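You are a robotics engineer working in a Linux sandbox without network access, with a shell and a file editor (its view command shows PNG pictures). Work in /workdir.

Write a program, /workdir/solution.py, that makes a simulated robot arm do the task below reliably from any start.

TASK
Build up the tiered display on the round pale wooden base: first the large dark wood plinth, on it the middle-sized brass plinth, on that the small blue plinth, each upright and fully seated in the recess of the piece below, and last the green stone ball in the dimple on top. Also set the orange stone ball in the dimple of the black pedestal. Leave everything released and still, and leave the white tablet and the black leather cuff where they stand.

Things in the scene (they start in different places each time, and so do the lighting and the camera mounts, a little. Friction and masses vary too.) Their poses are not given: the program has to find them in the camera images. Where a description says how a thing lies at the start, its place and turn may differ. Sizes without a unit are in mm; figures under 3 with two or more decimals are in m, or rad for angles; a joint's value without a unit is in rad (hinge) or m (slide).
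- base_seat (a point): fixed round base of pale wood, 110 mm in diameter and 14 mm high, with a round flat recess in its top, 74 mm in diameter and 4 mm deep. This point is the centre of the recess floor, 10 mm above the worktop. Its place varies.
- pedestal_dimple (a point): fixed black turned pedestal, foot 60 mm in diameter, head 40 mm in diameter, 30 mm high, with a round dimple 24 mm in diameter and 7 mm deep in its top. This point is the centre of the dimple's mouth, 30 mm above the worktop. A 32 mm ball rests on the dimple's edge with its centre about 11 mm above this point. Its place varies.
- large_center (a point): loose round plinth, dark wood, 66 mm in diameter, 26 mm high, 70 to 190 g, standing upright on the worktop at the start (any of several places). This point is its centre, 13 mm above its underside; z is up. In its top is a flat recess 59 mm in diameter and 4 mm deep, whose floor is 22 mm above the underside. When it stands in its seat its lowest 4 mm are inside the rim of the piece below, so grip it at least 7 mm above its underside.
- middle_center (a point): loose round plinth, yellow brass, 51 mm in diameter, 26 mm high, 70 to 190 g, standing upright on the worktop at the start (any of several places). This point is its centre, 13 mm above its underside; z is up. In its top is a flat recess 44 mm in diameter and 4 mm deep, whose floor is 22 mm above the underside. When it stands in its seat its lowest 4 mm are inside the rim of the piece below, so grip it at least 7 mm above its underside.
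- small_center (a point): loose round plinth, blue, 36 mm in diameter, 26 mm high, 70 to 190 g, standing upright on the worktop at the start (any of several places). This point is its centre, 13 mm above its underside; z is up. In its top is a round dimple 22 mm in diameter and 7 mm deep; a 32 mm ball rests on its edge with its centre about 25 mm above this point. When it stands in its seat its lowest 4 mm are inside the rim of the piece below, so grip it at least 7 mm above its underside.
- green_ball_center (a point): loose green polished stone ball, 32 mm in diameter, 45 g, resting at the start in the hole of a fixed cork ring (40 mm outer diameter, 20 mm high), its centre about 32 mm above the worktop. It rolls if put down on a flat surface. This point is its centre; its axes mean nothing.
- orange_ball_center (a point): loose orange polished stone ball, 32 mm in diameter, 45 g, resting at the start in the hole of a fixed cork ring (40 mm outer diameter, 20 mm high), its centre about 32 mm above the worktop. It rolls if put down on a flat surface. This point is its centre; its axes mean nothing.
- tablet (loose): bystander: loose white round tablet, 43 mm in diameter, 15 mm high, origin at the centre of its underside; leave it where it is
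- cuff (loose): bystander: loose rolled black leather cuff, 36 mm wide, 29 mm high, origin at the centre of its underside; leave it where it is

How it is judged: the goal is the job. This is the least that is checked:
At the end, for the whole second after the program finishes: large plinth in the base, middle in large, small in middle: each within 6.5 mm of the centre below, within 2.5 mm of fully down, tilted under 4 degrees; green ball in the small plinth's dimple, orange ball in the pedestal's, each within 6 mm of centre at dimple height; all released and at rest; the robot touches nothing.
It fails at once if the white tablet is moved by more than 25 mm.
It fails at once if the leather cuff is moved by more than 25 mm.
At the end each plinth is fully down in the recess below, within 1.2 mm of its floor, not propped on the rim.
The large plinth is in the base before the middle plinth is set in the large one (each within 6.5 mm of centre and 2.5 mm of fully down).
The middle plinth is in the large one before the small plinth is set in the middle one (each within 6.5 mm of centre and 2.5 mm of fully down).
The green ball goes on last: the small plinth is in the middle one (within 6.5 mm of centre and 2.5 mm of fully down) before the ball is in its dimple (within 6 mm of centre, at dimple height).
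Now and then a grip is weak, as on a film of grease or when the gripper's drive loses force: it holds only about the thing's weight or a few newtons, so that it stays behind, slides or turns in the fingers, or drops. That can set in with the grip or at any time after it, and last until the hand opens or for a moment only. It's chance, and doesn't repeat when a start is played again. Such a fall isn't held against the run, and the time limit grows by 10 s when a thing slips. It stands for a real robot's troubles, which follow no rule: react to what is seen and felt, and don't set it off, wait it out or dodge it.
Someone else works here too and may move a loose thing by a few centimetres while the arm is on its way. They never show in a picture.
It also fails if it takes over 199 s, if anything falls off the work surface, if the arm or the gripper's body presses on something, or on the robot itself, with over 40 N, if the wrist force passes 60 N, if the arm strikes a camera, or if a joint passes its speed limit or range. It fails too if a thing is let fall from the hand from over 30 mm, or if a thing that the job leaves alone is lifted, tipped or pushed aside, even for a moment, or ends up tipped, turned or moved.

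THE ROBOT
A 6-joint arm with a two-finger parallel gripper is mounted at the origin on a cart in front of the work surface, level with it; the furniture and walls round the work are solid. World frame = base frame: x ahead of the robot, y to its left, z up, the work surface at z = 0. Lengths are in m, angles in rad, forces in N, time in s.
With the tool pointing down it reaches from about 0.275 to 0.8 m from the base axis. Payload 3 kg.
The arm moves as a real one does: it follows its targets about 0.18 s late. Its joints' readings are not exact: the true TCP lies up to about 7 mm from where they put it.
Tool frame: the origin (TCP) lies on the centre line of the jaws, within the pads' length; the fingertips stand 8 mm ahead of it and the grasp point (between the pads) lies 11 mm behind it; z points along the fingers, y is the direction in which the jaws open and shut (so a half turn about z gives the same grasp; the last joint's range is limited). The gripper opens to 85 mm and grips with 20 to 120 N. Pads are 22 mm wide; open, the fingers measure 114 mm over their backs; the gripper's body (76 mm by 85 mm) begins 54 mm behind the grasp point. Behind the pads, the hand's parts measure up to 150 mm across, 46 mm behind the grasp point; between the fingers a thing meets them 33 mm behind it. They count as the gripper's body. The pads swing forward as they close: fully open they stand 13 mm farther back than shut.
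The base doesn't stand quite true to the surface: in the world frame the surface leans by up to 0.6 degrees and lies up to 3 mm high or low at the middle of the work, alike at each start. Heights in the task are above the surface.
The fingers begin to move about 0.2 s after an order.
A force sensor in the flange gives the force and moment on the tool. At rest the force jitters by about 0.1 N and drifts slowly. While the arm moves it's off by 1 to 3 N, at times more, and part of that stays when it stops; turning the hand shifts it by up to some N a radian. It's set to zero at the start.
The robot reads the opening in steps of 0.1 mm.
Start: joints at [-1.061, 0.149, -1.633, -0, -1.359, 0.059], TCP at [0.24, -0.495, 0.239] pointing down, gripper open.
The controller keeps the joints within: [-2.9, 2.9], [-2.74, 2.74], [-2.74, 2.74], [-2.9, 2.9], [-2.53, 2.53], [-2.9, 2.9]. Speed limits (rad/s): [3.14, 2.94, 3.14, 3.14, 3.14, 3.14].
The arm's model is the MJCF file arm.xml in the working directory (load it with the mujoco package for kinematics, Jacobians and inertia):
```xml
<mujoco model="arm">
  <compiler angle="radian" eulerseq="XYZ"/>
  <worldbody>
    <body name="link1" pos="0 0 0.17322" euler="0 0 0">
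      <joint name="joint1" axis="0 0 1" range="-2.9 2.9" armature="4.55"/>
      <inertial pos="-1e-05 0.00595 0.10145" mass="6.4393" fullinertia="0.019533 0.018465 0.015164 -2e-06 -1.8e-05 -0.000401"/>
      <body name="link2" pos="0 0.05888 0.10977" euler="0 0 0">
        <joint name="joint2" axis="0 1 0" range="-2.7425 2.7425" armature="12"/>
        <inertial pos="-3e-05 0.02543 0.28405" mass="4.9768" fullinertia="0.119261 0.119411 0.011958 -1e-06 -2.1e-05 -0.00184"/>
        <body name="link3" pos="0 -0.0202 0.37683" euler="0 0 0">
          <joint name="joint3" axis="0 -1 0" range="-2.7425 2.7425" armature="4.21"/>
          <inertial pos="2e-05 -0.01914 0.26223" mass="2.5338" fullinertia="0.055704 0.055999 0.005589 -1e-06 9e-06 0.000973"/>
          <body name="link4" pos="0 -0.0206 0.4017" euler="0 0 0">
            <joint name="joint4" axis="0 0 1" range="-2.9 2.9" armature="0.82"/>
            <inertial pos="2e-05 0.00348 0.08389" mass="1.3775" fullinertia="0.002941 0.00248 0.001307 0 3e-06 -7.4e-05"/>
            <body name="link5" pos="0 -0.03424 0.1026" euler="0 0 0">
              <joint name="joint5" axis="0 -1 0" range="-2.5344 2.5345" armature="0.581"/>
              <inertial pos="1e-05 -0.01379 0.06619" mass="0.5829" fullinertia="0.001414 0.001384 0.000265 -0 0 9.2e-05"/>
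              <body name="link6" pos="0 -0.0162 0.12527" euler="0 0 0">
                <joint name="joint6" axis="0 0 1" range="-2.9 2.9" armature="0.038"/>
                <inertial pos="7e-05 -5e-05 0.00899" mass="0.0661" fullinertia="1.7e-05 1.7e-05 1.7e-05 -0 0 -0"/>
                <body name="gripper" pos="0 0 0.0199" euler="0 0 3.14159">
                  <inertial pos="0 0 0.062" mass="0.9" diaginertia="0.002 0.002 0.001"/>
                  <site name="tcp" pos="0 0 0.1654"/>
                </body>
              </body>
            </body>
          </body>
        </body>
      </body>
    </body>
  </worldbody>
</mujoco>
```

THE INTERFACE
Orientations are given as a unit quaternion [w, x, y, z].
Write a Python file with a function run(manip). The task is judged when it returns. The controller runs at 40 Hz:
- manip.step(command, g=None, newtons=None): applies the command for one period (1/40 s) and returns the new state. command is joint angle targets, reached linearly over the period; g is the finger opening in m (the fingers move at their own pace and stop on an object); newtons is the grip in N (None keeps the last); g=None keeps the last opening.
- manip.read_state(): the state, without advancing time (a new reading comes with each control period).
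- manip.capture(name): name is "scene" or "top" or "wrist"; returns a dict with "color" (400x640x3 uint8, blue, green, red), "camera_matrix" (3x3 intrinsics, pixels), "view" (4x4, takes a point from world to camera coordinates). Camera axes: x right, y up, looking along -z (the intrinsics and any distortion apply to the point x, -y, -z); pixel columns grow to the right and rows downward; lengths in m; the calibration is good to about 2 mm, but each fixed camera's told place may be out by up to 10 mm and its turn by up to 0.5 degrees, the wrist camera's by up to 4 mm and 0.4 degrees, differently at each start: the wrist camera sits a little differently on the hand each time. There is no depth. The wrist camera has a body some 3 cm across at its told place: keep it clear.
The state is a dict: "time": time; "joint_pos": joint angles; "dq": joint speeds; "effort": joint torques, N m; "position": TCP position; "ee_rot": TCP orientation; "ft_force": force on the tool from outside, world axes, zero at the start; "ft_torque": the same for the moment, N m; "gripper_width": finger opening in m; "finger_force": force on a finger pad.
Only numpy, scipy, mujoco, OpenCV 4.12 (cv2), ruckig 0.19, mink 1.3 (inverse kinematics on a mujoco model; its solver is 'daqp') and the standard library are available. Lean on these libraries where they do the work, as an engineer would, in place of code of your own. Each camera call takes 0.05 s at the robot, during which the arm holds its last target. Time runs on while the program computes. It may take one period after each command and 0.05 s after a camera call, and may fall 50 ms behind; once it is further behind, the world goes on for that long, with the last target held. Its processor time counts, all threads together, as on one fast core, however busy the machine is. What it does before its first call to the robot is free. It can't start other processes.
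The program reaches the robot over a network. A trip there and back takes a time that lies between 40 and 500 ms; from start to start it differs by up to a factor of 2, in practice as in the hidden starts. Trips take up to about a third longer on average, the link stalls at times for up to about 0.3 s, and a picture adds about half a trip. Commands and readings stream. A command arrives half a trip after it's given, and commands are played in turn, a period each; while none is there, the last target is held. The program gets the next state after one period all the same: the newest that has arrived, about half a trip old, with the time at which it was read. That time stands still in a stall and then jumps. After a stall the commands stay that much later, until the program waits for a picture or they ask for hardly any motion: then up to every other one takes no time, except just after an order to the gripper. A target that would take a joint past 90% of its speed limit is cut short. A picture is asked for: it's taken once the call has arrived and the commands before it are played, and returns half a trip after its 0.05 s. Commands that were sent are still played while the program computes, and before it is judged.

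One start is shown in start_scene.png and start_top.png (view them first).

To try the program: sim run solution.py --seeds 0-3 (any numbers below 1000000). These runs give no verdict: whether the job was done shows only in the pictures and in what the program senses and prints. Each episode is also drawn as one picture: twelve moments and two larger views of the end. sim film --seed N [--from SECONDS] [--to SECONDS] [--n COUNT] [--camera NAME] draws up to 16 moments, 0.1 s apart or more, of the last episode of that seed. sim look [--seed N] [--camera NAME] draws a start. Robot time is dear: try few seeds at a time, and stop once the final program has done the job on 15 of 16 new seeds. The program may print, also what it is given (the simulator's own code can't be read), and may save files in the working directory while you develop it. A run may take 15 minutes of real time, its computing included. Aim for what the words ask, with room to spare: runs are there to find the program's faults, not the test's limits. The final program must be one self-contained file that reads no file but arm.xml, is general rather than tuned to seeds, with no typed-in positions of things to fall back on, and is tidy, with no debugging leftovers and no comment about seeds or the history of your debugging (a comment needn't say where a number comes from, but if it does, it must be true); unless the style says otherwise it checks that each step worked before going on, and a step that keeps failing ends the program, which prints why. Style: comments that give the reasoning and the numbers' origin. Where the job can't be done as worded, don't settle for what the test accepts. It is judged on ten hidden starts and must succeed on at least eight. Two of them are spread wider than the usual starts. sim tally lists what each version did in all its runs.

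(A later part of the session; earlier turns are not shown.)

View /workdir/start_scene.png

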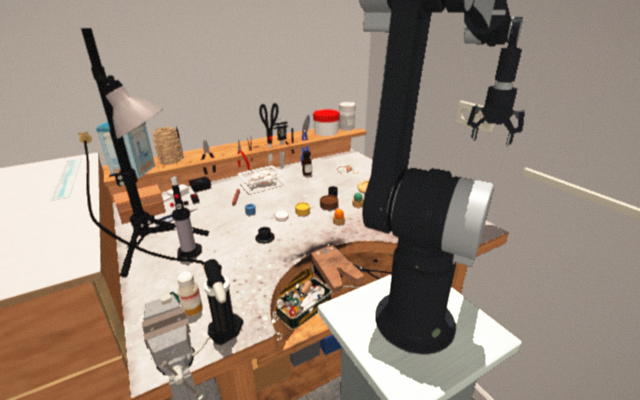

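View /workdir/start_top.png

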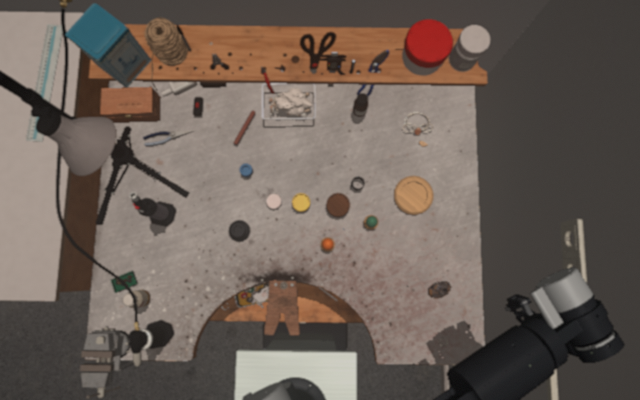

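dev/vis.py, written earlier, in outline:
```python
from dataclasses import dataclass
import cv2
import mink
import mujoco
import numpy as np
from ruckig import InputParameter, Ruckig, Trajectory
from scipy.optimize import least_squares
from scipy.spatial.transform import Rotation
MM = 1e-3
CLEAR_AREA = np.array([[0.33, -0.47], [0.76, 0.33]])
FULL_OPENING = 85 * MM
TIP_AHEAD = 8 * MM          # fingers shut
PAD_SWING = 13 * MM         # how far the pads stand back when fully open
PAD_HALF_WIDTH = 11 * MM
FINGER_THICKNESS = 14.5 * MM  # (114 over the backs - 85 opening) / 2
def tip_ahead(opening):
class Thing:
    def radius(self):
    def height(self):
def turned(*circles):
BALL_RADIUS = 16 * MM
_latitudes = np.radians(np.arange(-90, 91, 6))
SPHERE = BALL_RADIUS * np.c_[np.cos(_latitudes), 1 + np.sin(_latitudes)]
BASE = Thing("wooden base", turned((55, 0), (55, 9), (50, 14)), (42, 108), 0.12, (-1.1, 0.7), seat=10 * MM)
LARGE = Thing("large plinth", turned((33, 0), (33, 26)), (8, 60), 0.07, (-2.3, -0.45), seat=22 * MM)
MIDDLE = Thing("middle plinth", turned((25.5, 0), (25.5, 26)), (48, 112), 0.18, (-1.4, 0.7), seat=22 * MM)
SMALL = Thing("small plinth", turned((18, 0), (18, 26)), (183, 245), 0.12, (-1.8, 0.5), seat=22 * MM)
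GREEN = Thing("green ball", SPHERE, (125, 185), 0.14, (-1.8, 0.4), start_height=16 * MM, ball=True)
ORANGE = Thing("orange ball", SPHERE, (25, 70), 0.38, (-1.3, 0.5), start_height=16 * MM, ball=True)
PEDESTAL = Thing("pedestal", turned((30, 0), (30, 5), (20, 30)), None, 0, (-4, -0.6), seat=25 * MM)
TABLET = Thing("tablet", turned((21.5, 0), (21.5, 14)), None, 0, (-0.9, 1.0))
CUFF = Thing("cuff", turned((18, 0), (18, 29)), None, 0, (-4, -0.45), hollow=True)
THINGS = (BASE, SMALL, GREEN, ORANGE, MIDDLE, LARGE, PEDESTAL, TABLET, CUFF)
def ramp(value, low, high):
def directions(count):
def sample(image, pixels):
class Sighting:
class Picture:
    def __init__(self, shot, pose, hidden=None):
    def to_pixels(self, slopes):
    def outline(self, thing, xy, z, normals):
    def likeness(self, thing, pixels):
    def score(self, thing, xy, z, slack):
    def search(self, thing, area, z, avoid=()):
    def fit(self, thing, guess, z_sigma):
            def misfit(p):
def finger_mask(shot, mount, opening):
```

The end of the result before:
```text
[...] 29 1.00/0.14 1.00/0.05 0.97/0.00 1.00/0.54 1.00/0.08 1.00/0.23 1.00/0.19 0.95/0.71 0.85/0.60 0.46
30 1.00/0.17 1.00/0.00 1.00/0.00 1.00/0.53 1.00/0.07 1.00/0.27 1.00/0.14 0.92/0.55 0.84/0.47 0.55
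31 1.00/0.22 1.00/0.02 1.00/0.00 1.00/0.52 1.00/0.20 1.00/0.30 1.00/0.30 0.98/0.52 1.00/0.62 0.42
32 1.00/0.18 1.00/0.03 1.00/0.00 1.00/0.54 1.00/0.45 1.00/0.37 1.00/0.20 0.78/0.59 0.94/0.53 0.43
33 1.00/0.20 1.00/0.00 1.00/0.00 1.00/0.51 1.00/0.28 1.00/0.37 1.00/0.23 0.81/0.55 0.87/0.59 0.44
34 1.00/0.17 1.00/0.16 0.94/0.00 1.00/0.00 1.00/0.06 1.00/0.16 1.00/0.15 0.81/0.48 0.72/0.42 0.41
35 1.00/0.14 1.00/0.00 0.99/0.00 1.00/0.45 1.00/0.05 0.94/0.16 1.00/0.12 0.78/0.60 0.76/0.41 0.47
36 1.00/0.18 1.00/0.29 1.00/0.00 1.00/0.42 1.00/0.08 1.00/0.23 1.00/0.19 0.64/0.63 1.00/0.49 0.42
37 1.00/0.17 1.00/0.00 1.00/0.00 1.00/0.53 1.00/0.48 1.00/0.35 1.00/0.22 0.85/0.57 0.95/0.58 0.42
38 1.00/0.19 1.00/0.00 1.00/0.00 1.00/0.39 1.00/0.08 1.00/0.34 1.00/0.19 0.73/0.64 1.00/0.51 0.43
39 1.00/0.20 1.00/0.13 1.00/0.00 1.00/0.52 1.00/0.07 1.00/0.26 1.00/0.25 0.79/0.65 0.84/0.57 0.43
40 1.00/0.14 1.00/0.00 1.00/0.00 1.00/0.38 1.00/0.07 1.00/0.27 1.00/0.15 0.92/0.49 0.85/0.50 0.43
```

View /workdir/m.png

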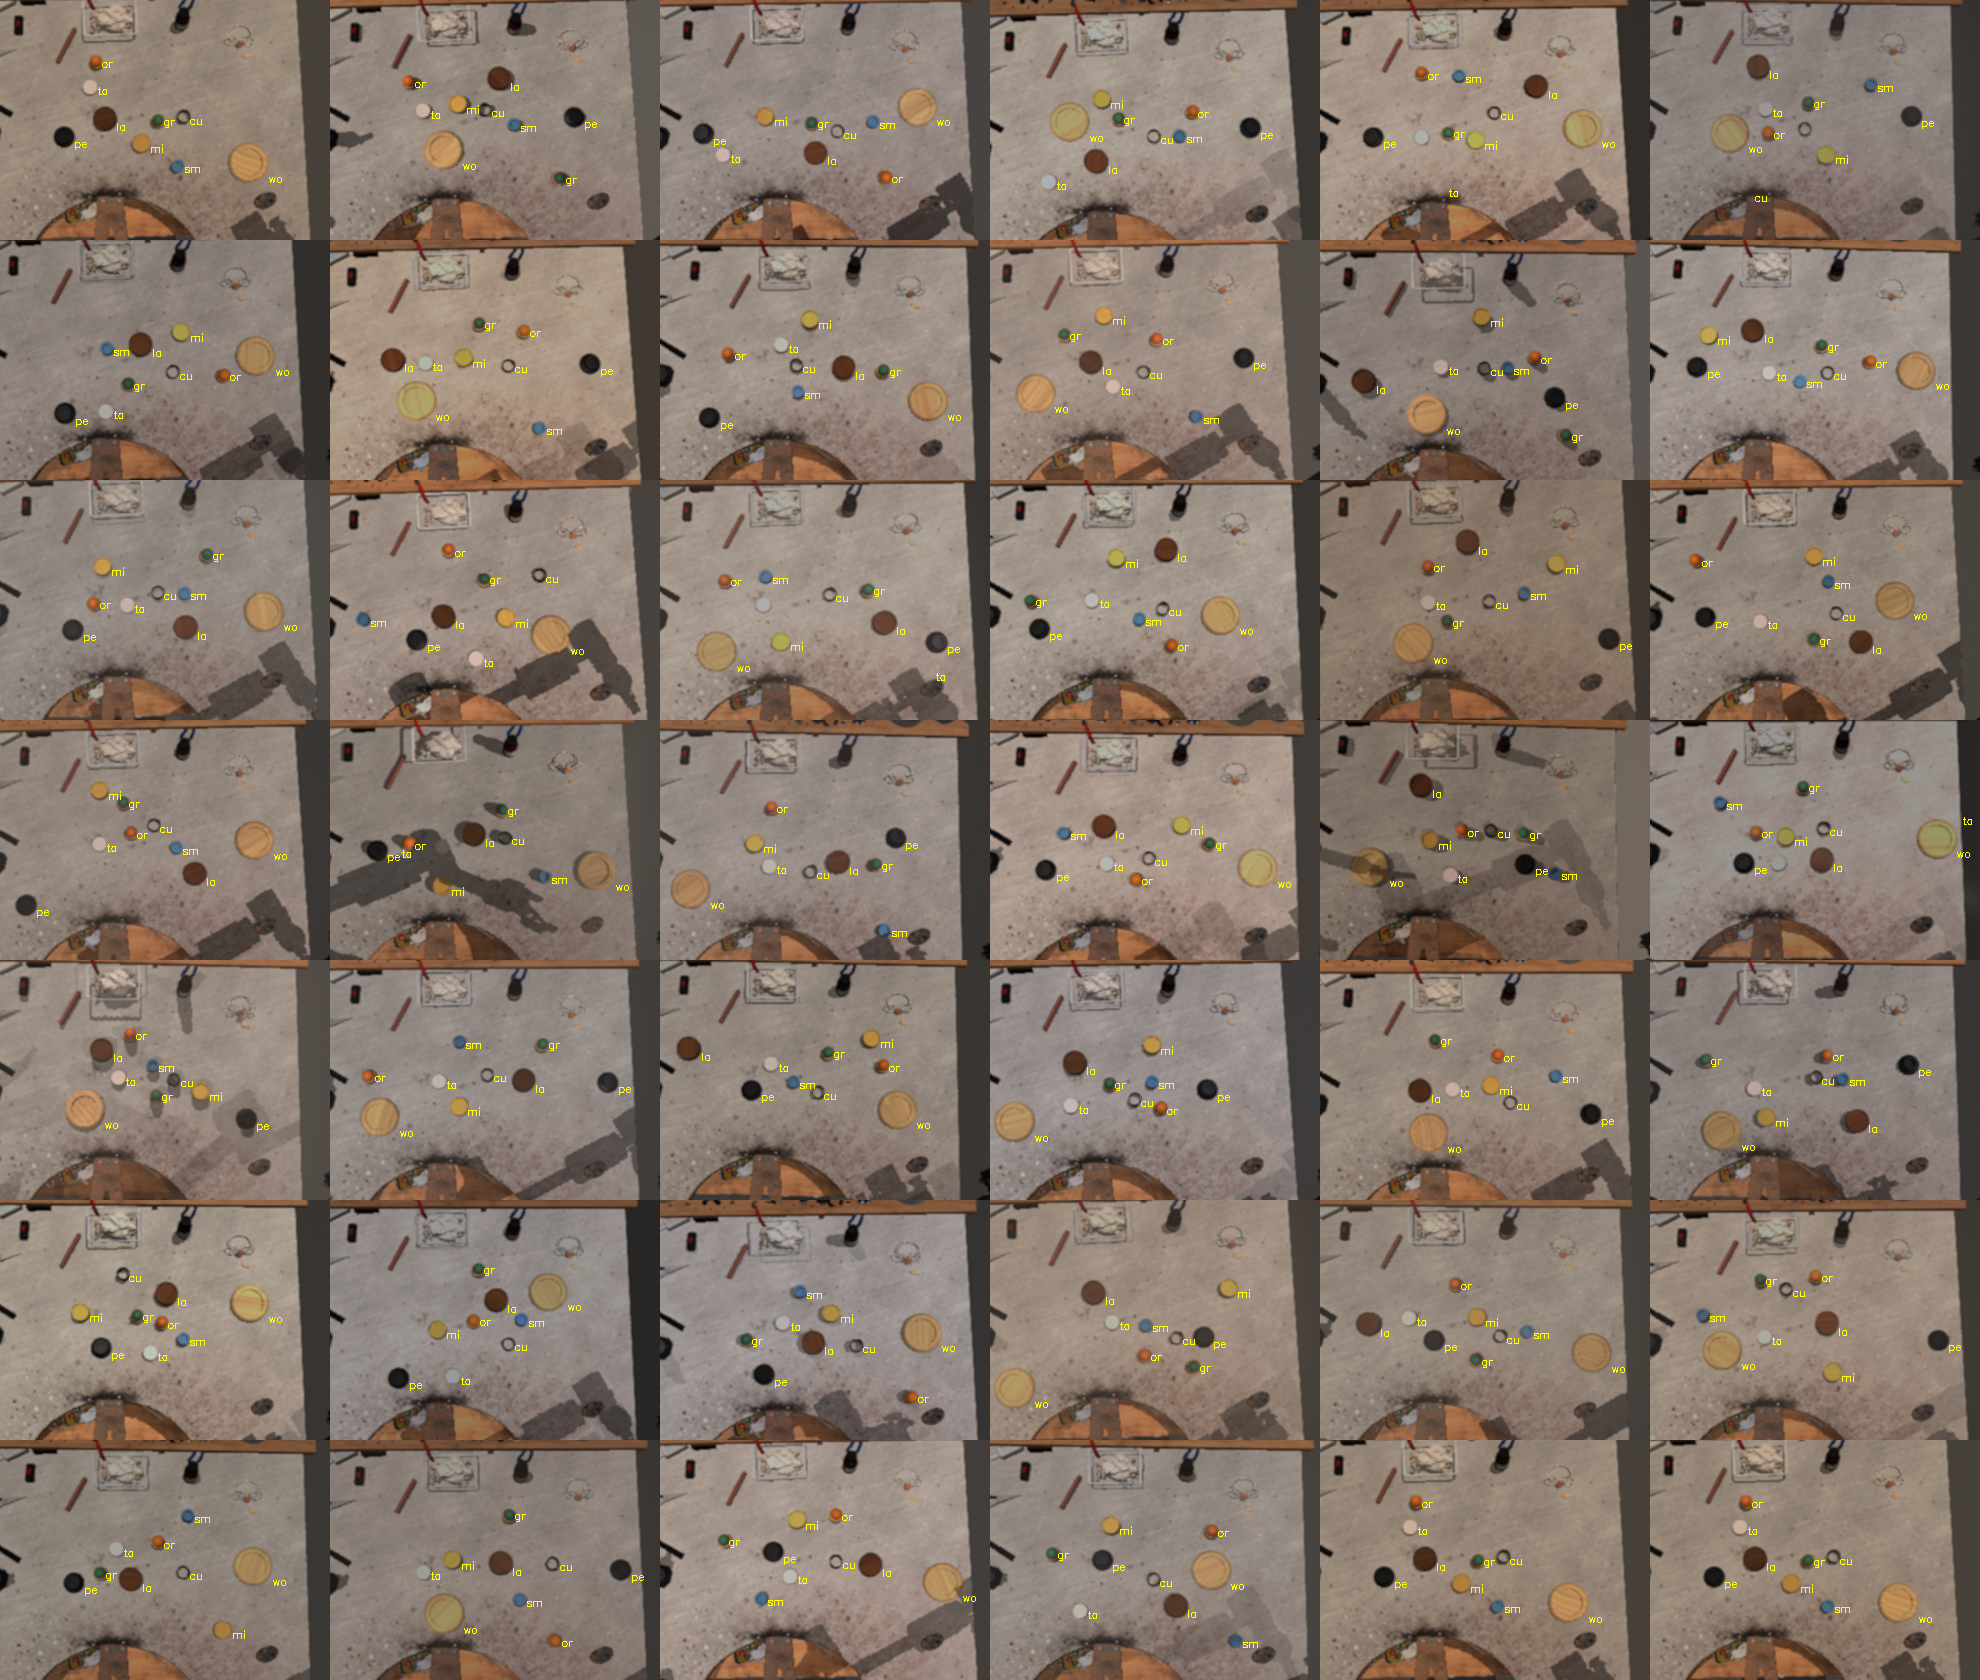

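```bash
cd /workdir; cat > dev/t2.py <<'E'
import sys,time;sys.path.insert(0,'dev')
from vis import *
import pickle
np.set_printoptions(precision=1,suppress=True,linewidth=160)
log,pics=pickle.load(open('data/p2.pkl','rb'))
c=pics[0][1];P=Picture(c,np.linalg.inv(c['view']));g={};av=[]
for th in THINGS:
    xy,s=P.search(th,CLEAR_AREA,th.start_height,[(p,r+th.radius-.004) for p,r in av]);av.append((xy,th.radius));g[th]=xy
res={th:[] for th in THINGS};ims=[]
for tag,c,s,x in pics[1:]:
    T=np.eye(4);T[:3,:3]=Rotation.from_quat(s['ee_rot'],scalar_first=True).as_matrix();T[:3,3]=s['position']
    pose=np.linalg.inv(c['view']);t=time.time();mask=finger_mask(c,np.linalg.inv(T)@pose,s['gripper_width'])
    P=Picture(c,pose,mask);im=c['color'].copy();im[mask,0]=200;t0=time.time()-t
    for th in THINGS:
        t=time.time();xy,sc=P.search(th,np.array([g[th]-.05,g[th]+.05]),th.start_height);t1=time.time()-t
        if sc<.4: continue
        f=P.fit(th,np.r_[xy,th.start_height],.01)
        res[th].append(f'{tag:7s} yaw {x[3]:5.1f} off {np.linalg.norm(xy-x[:2])*1e3:4.0f} sc {sc:.2f} {f.position*1e3} sup {f.support:.2f} vis {f.visible:.2f} rms {np.median(abs(P.dbg[1])):.2f} t {t0:.3f} {t1:.3f} {time.time()-t-t1:.3f}')
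        for p,e in zip(*P.dbg): im[int(round(p[1])),int(round(p[0]))]=(0,255,0) if abs(e)<.9 else (0,0,255)
    ims.append(im)
for th in THINGS: print(th.name,g[th]*1e3,*res[th],sep='\n  ')
cv2.imwrite('m.png',np.vstack([np.hstack(ims[i:i+3]) for i in range(0,15,3)]))
E
python dev/t2.py
```

View /workdir/m.png

```text
Traceback (most recent call last):
  File "/workdir/dev/t2.py", line 18, in <module>
    res[th].append(f'{tag:7s} yaw {x[3]:5.1f} off {np.linalg.norm(xy-x[:2])*1e3:4.0f} sc {sc:.2f} {f.position*1e3} sup {f.support:.2f} vis {f.visible:.2f} rms {np.median(abs(P.dbg[1])):.2f} t {t0:.3f} {t1:.3f} {time.time()-t-t1:.3f}')
                                                                                                                                                                              ^^^^^
AttributeError: 'Picture' object has no attribute 'dbg'
```

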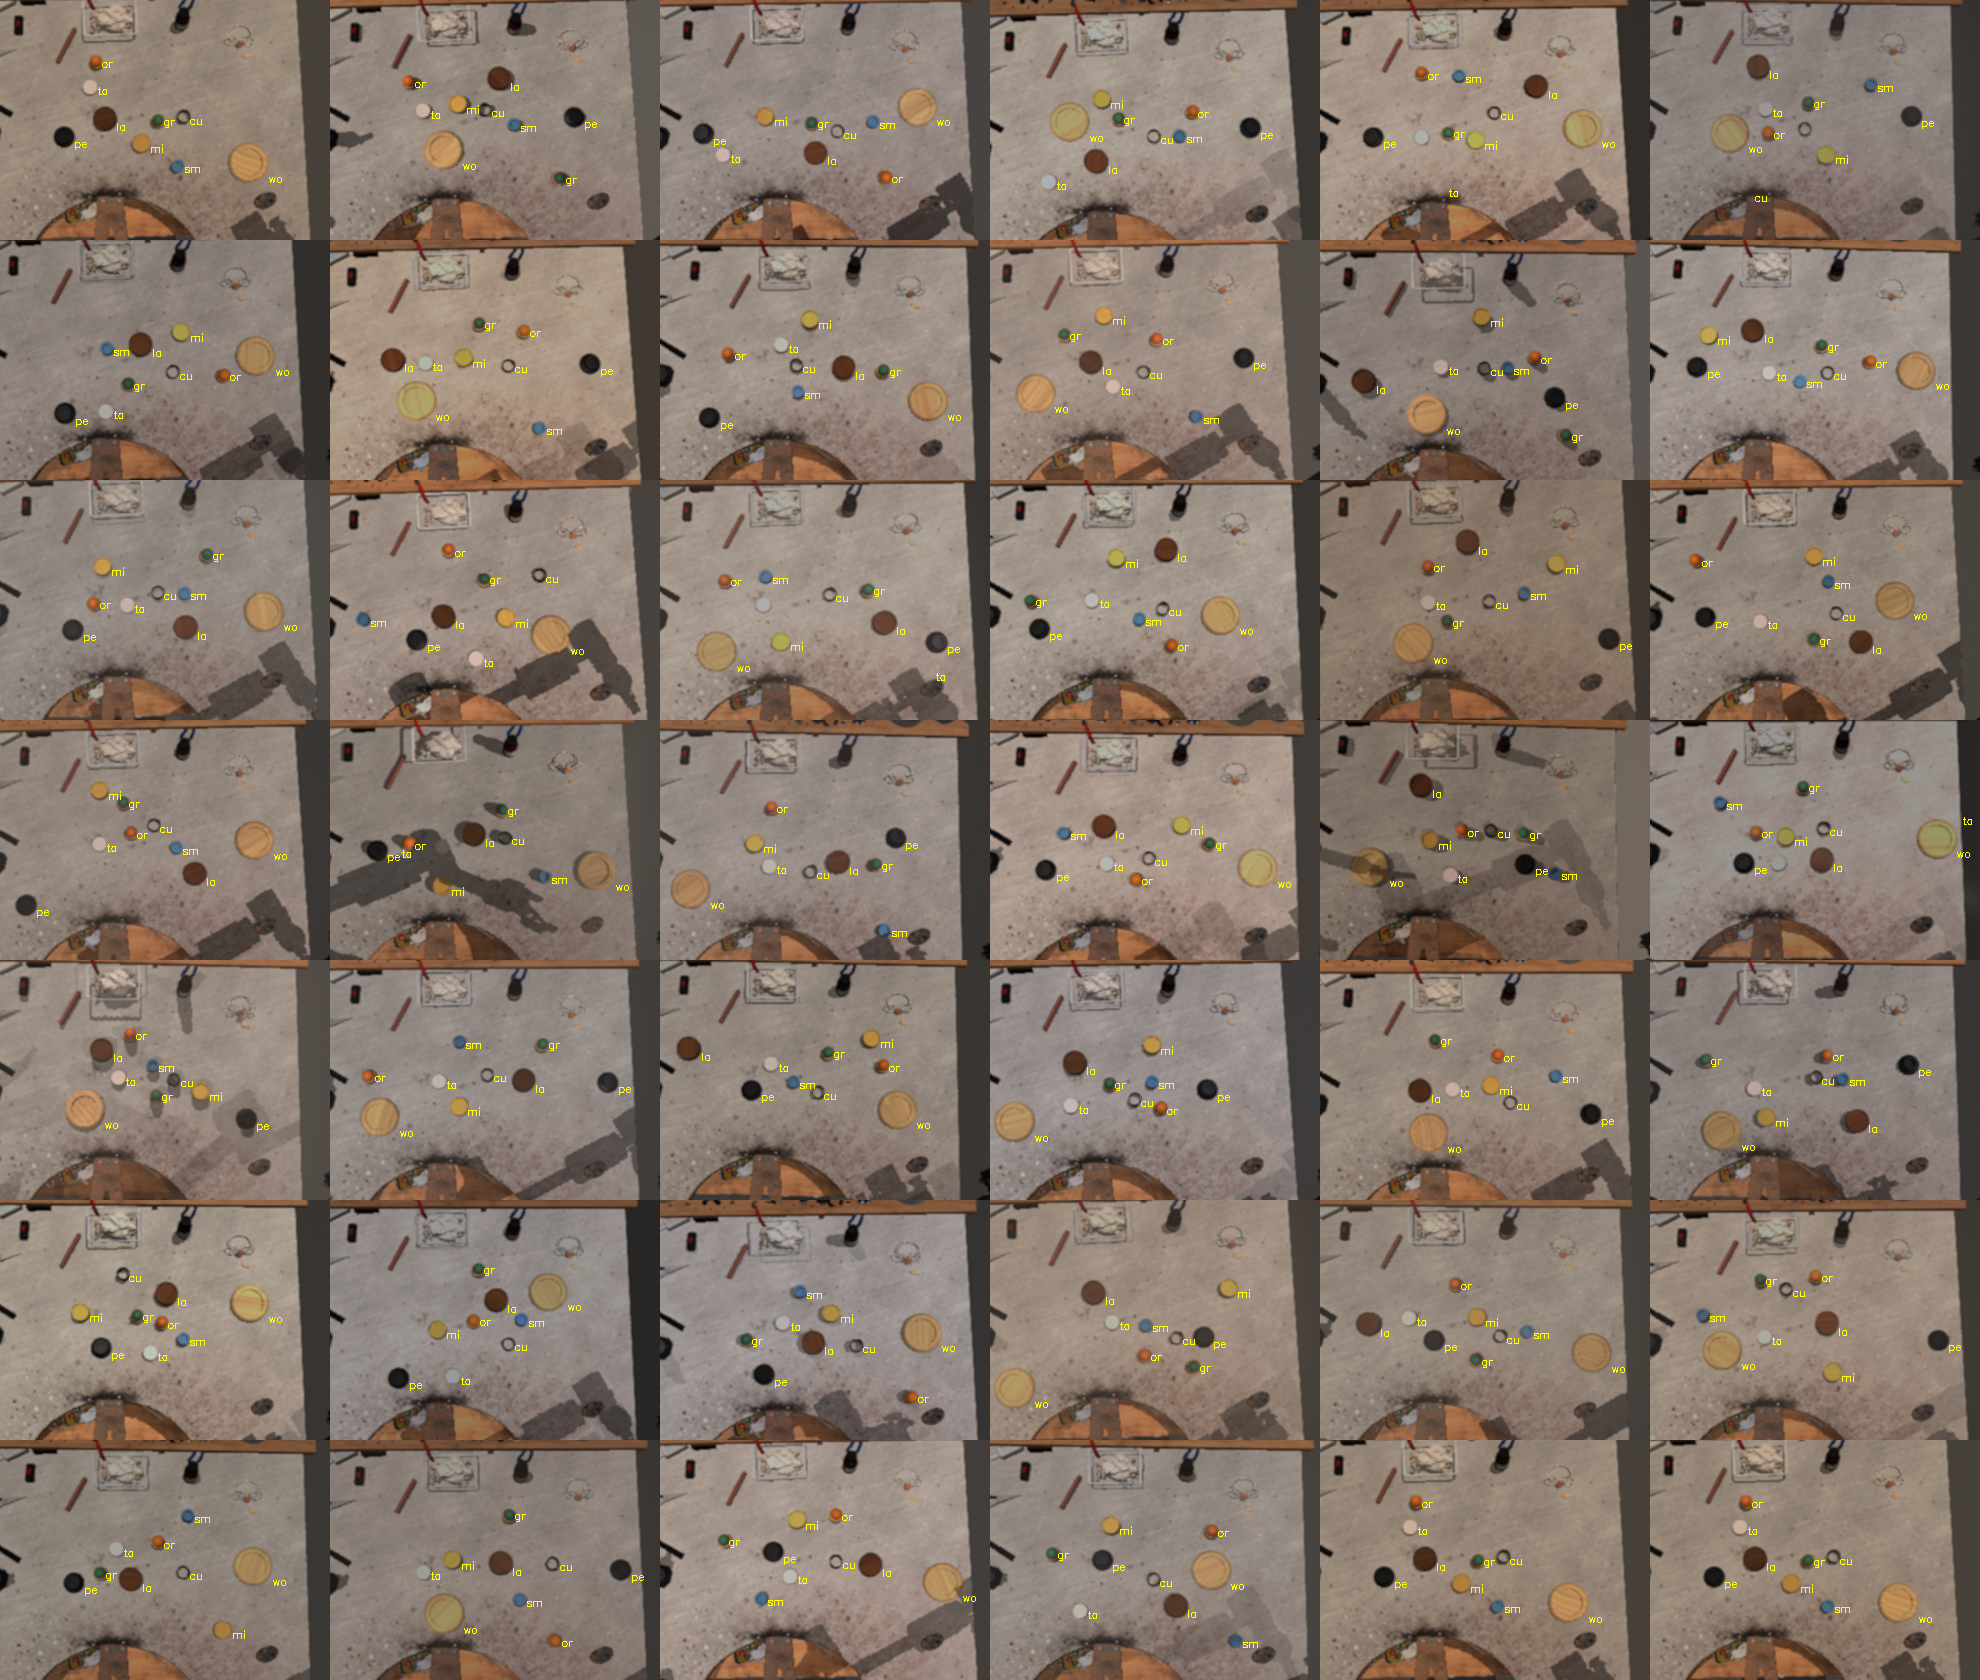

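```bash
cd /workdir; sed -i 's/^        res\[th\].append/        if f.support==0: continue\n        res[th].append/' dev/t2.py; python dev/t2.py
```

```text
wooden base
  [ 413. -326.]
  ov      yaw  -0.4 off  122 sc 0.98 [ 413.9 -340.2   -7.5] sup 0.98 vis 0.84 rms 0.36 t 0.039 0.007 0.019
  ov      yaw   0.0 off  406 sc 0.76 [ 413.3 -351.4   -9.2] sup 0.86 vis 0.55 rms 0.38 t 0.030 0.006 0.013
  green   yaw   0.0 off  293 sc 0.46 [ 418.2 -353.4    0.7] sup 0.39 vis 0.34 rms 0.58 t 0.019 0.005 0.012
  blue    yaw   0.0 off  211 sc 0.92 [ 414.4 -344.2   -5.4] sup 0.76 vis 0.59 rms 0.35 t 0.007 0.008 0.015
  base    yaw   0.0 off   14 sc 1.00 [ 414.1 -338.5   -3.6] sup 1.00 vis 0.78 rms 0.16 t 0.008 0.009 0.015
  base    yaw   1.2 off   18 sc 1.00 [ 412.6 -343.5   -3.2] sup 1.00 vis 0.61 rms 0.28 t 0.014 0.007 0.014
  base    yaw  -1.9 off   19 sc 1.00 [ 420.8 -340.5   -3.2] sup 1.00 vis 0.85 rms 0.14 t 0.032 0.008 0.014
small plinth
  [ 406.2 -132.2]
  blue    yaw   0.0 off   15 sc 1.00 [ 406.8 -144.4   -6.9] sup 1.00 vis 1.00 rms 0.16 t 0.007 0.003 0.015
  base    yaw   0.0 off  180 sc 0.99 [ 404.1 -135.9  -10. ] sup 0.99 vis 1.00 rms 0.19 t 0.008 0.004 0.015
green ball
  [531. -81.]
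  ov      yaw  -0.4 off  161 sc 1.00 [533.8 -88.8   8.2] sup 1.00 vis 1.00 rms 0.15 t 0.039 0.003 0.015
  ov      yaw   0.0 off  144 sc 1.00 [534.9 -95.7  10.1] sup 0.96 vis 1.00 rms 0.15 t 0.030 0.003 0.022
  large   yaw   0.0 off  159 sc 0.97 [534.7 -95.7  12.7] sup 1.00 vis 1.00 rms 0.09 t 0.011 0.006 0.021
  large   yaw   0.0 off  158 sc 0.99 [534.7 -95.6  13.4] sup 1.00 vis 0.82 rms 0.16 t 0.007 0.004 0.015
  brass   yaw   0.0 off   87 sc 1.00 [534.4 -93.7  12.7] sup 0.98 vis 1.00 rms 0.11 t 0.008 0.003 0.014
  green   yaw   0.0 off   17 sc 1.00 [533.3 -93.6  12. ] sup 0.98 vis 1.00 rms 0.13 t 0.019 0.004 0.015
  blue    yaw   0.0 off  132 sc 0.75 [533.7 -92.3  14.4] sup 1.00 vis 0.40 rms 0.12 t 0.007 0.003 0.014
orange ball
  [694.6  86.1]
  large   yaw   1.6 off  162 sc 0.82 [703.5  69.2  14.1] sup 0.98 vis 1.00 rms 0.14 t 0.029 0.004 0.015
  large   yaw  -1.6 off  169 sc 1.00 [710.6  75.   14. ] sup 1.00 vis 1.00 rms 0.14 t 0.007 0.004 0.014
  orange  yaw   0.0 off   21 sc 1.00 [702.3  73.5  11.2] sup 0.97 vis 1.00 rms 0.18 t 0.027 0.003 0.014
middle plinth
  [470.6 -34. ]
  ov      yaw   0.0 off  107 sc 0.99 [472.3 -49.4  -9.2] sup 0.99 vis 0.91 rms 0.13 t 0.030 0.004 0.013
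  large   yaw  -1.6 off  129 sc 1.00 [479.5 -49.3  -5.4] sup 1.00 vis 0.70 rms 0.15 t 0.007 0.004 0.014
  ped     yaw   0.0 off  229 sc 0.83 [474.3 -51.9  -4.1] sup 0.98 vis 0.52 rms 0.16 t 0.013 0.004 0.014
  brass   yaw   0.0 off   12 sc 1.00 [472.7 -46.7  -4.9] sup 0.98 vis 1.00 rms 0.18 t 0.008 0.004 0.015
  blue    yaw   0.0 off  108 sc 1.00 [473.  -43.6  -5.8] sup 1.00 vis 1.00 rms 0.19 t 0.007 0.005 0.014
large plinth
  [540.1  64.8]
  ov      yaw  -0.4 off  306 sc 1.00 [542.3  63.3 -11. ] sup 0.98 vis 0.85 rms 0.17 t 0.039 0.005 0.014
  ov      yaw   0.0 off   24 sc 1.00 [543.4  51.4  -6.1] sup 0.97 vis 1.00 rms 0.09 t 0.030 0.005 0.015
  large   yaw   0.0 off   14 sc 0.99 [543.   50.9  -3.9] sup 0.96 vis 0.94 rms 0.20 t 0.011 0.008 0.015
  large   yaw   1.6 off   19 sc 0.96 [542.8  44.1  -3.9] sup 0.97 vis 0.59 rms 0.24 t 0.029 0.004 0.016
  large   yaw  -1.6 off   18 sc 1.00 [549.5  50.7  -4. ] sup 1.00 vis 1.00 rms 0.17 t 0.007 0.005 0.014
  large   yaw   0.0 off   14 sc 1.00 [542.9  50.9  -3. ] sup 0.96 vis 0.64 rms 0.22 t 0.007 0.005 0.015
  ped     yaw   0.0 off  139 sc 0.85 [544.8  49.   -4.3] sup 0.99 vis 1.00 rms 0.21 t 0.013 0.005 0.013
  brass   yaw   0.0 off  113 sc 1.00 [543.   53.4  -4.1] sup 0.98 vis 1.00 rms 0.17 t 0.008 0.006 0.015
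  green   yaw   0.0 off  132 sc 1.00 [541.3  54.8  -5.6] sup 0.98 vis 1.00 rms 0.19 t 0.019 0.006 0.013
pedestal
  [493.  178.5]
  ov      yaw   0.0 off  117 sc 1.00 [495.5 167.6  -7. ] sup 1.00 vis 1.00 rms 0.16 t 0.030 0.005 0.013
  large   yaw   1.6 off  105 sc 1.00 [495.2 160.2  -3.6] sup 1.00 vis 1.00 rms 0.15 t 0.029 0.004 0.012
  ped     yaw   0.0 off   17 sc 1.00 [497.3 165.4  -3.2] sup 0.99 vis 1.00 rms 0.18 t 0.013 0.004 0.012
  brass   yaw   0.0 off  203 sc 0.92 [495.  169.3  -3.7] sup 1.00 vis 0.52 rms 0.16 t 0.008 0.004 0.013
tablet
  [632.  106.5]
  ov      yaw  -0.4 off  323 sc 0.41 [596.4  59.8  -2.3] sup 0.27 vis 1.00 rms 0.38 t 0.039 0.003 0.016
  ov      yaw   0.0 off  123 sc 0.64 [637.9  96.6 -27. ] sup 1.00 vis 1.00 rms 0.21 t 0.030 0.005 0.022
  large   yaw   0.0 off   99 sc 0.71 [635.8  94.4 -14.5] sup 0.95 vis 1.00 rms 0.30 t 0.011 0.003 0.015
  large   yaw   1.6 off   98 sc 0.56 [644.6  80.7 -25.8] sup 0.84 vis 1.00 rms 0.42 t 0.029 0.003 0.015
  large   yaw  -1.6 off  107 sc 0.65 [643.8  95.1   2.9] sup 0.62 vis 0.48 rms 0.14 t 0.007 0.003 0.016
  large   yaw   0.0 off   98 sc 0.64 [635.9  94.3 -10.8] sup 0.87 vis 1.00 rms 0.30 t 0.007 0.003 0.015
  green   yaw   0.0 off  212 sc 0.82 [633.2  96.6   7.9] sup 0.87 vis 0.53 rms 0.06 t 0.019 0.003 0.013
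cuff
  [ 539.4 -149.9]
  ov      yaw  -0.4 off   96 sc 1.00 [ 544.8 -162.4   -3.2] sup 0.82 vis 1.00 rms 0.23 t 0.039 0.004 0.021
  ov      yaw   0.0 off  217 sc 1.00 [ 546.  -165.5   -1.8] sup 0.83 vis 1.00 rms 0.14 t 0.030 0.004 0.021
  large   yaw   0.0 off  231 sc 0.75 [ 546.2 -165.8    0.9] sup 0.68 vis 0.47 rms 0.25 t 0.011 0.002 0.014
  orange  yaw   0.0 off  295 sc 0.79 [ 535.7 -180.4  -12. ] sup 0.69 vis 0.48 rms 0.24 t 0.027 0.003 0.013
  brass   yaw   0.0 off  150 sc 1.00 [ 545.  -163.5    0.2] sup 0.74 vis 1.00 rms 0.17 t 0.008 0.002 0.018
  green   yaw   0.0 off   87 sc 1.00 [ 544.5 -165.    -1.5] sup 0.76 vis 1.00 rms 0.21 t 0.019 0.003 0.014
  blue    yaw   0.0 off  137 sc 0.48 [ 542.4 -160.   -12.7] sup 0.67 vis 0.41 rms 0.56 t 0.007 0.002 0.013
  base    yaw   0.0 off  208 sc 0.67 [ 543.9 -159.3   -5.6] sup 1.00 vis 0.38 rms 0.07 t 0.008 0.002 0.012
```

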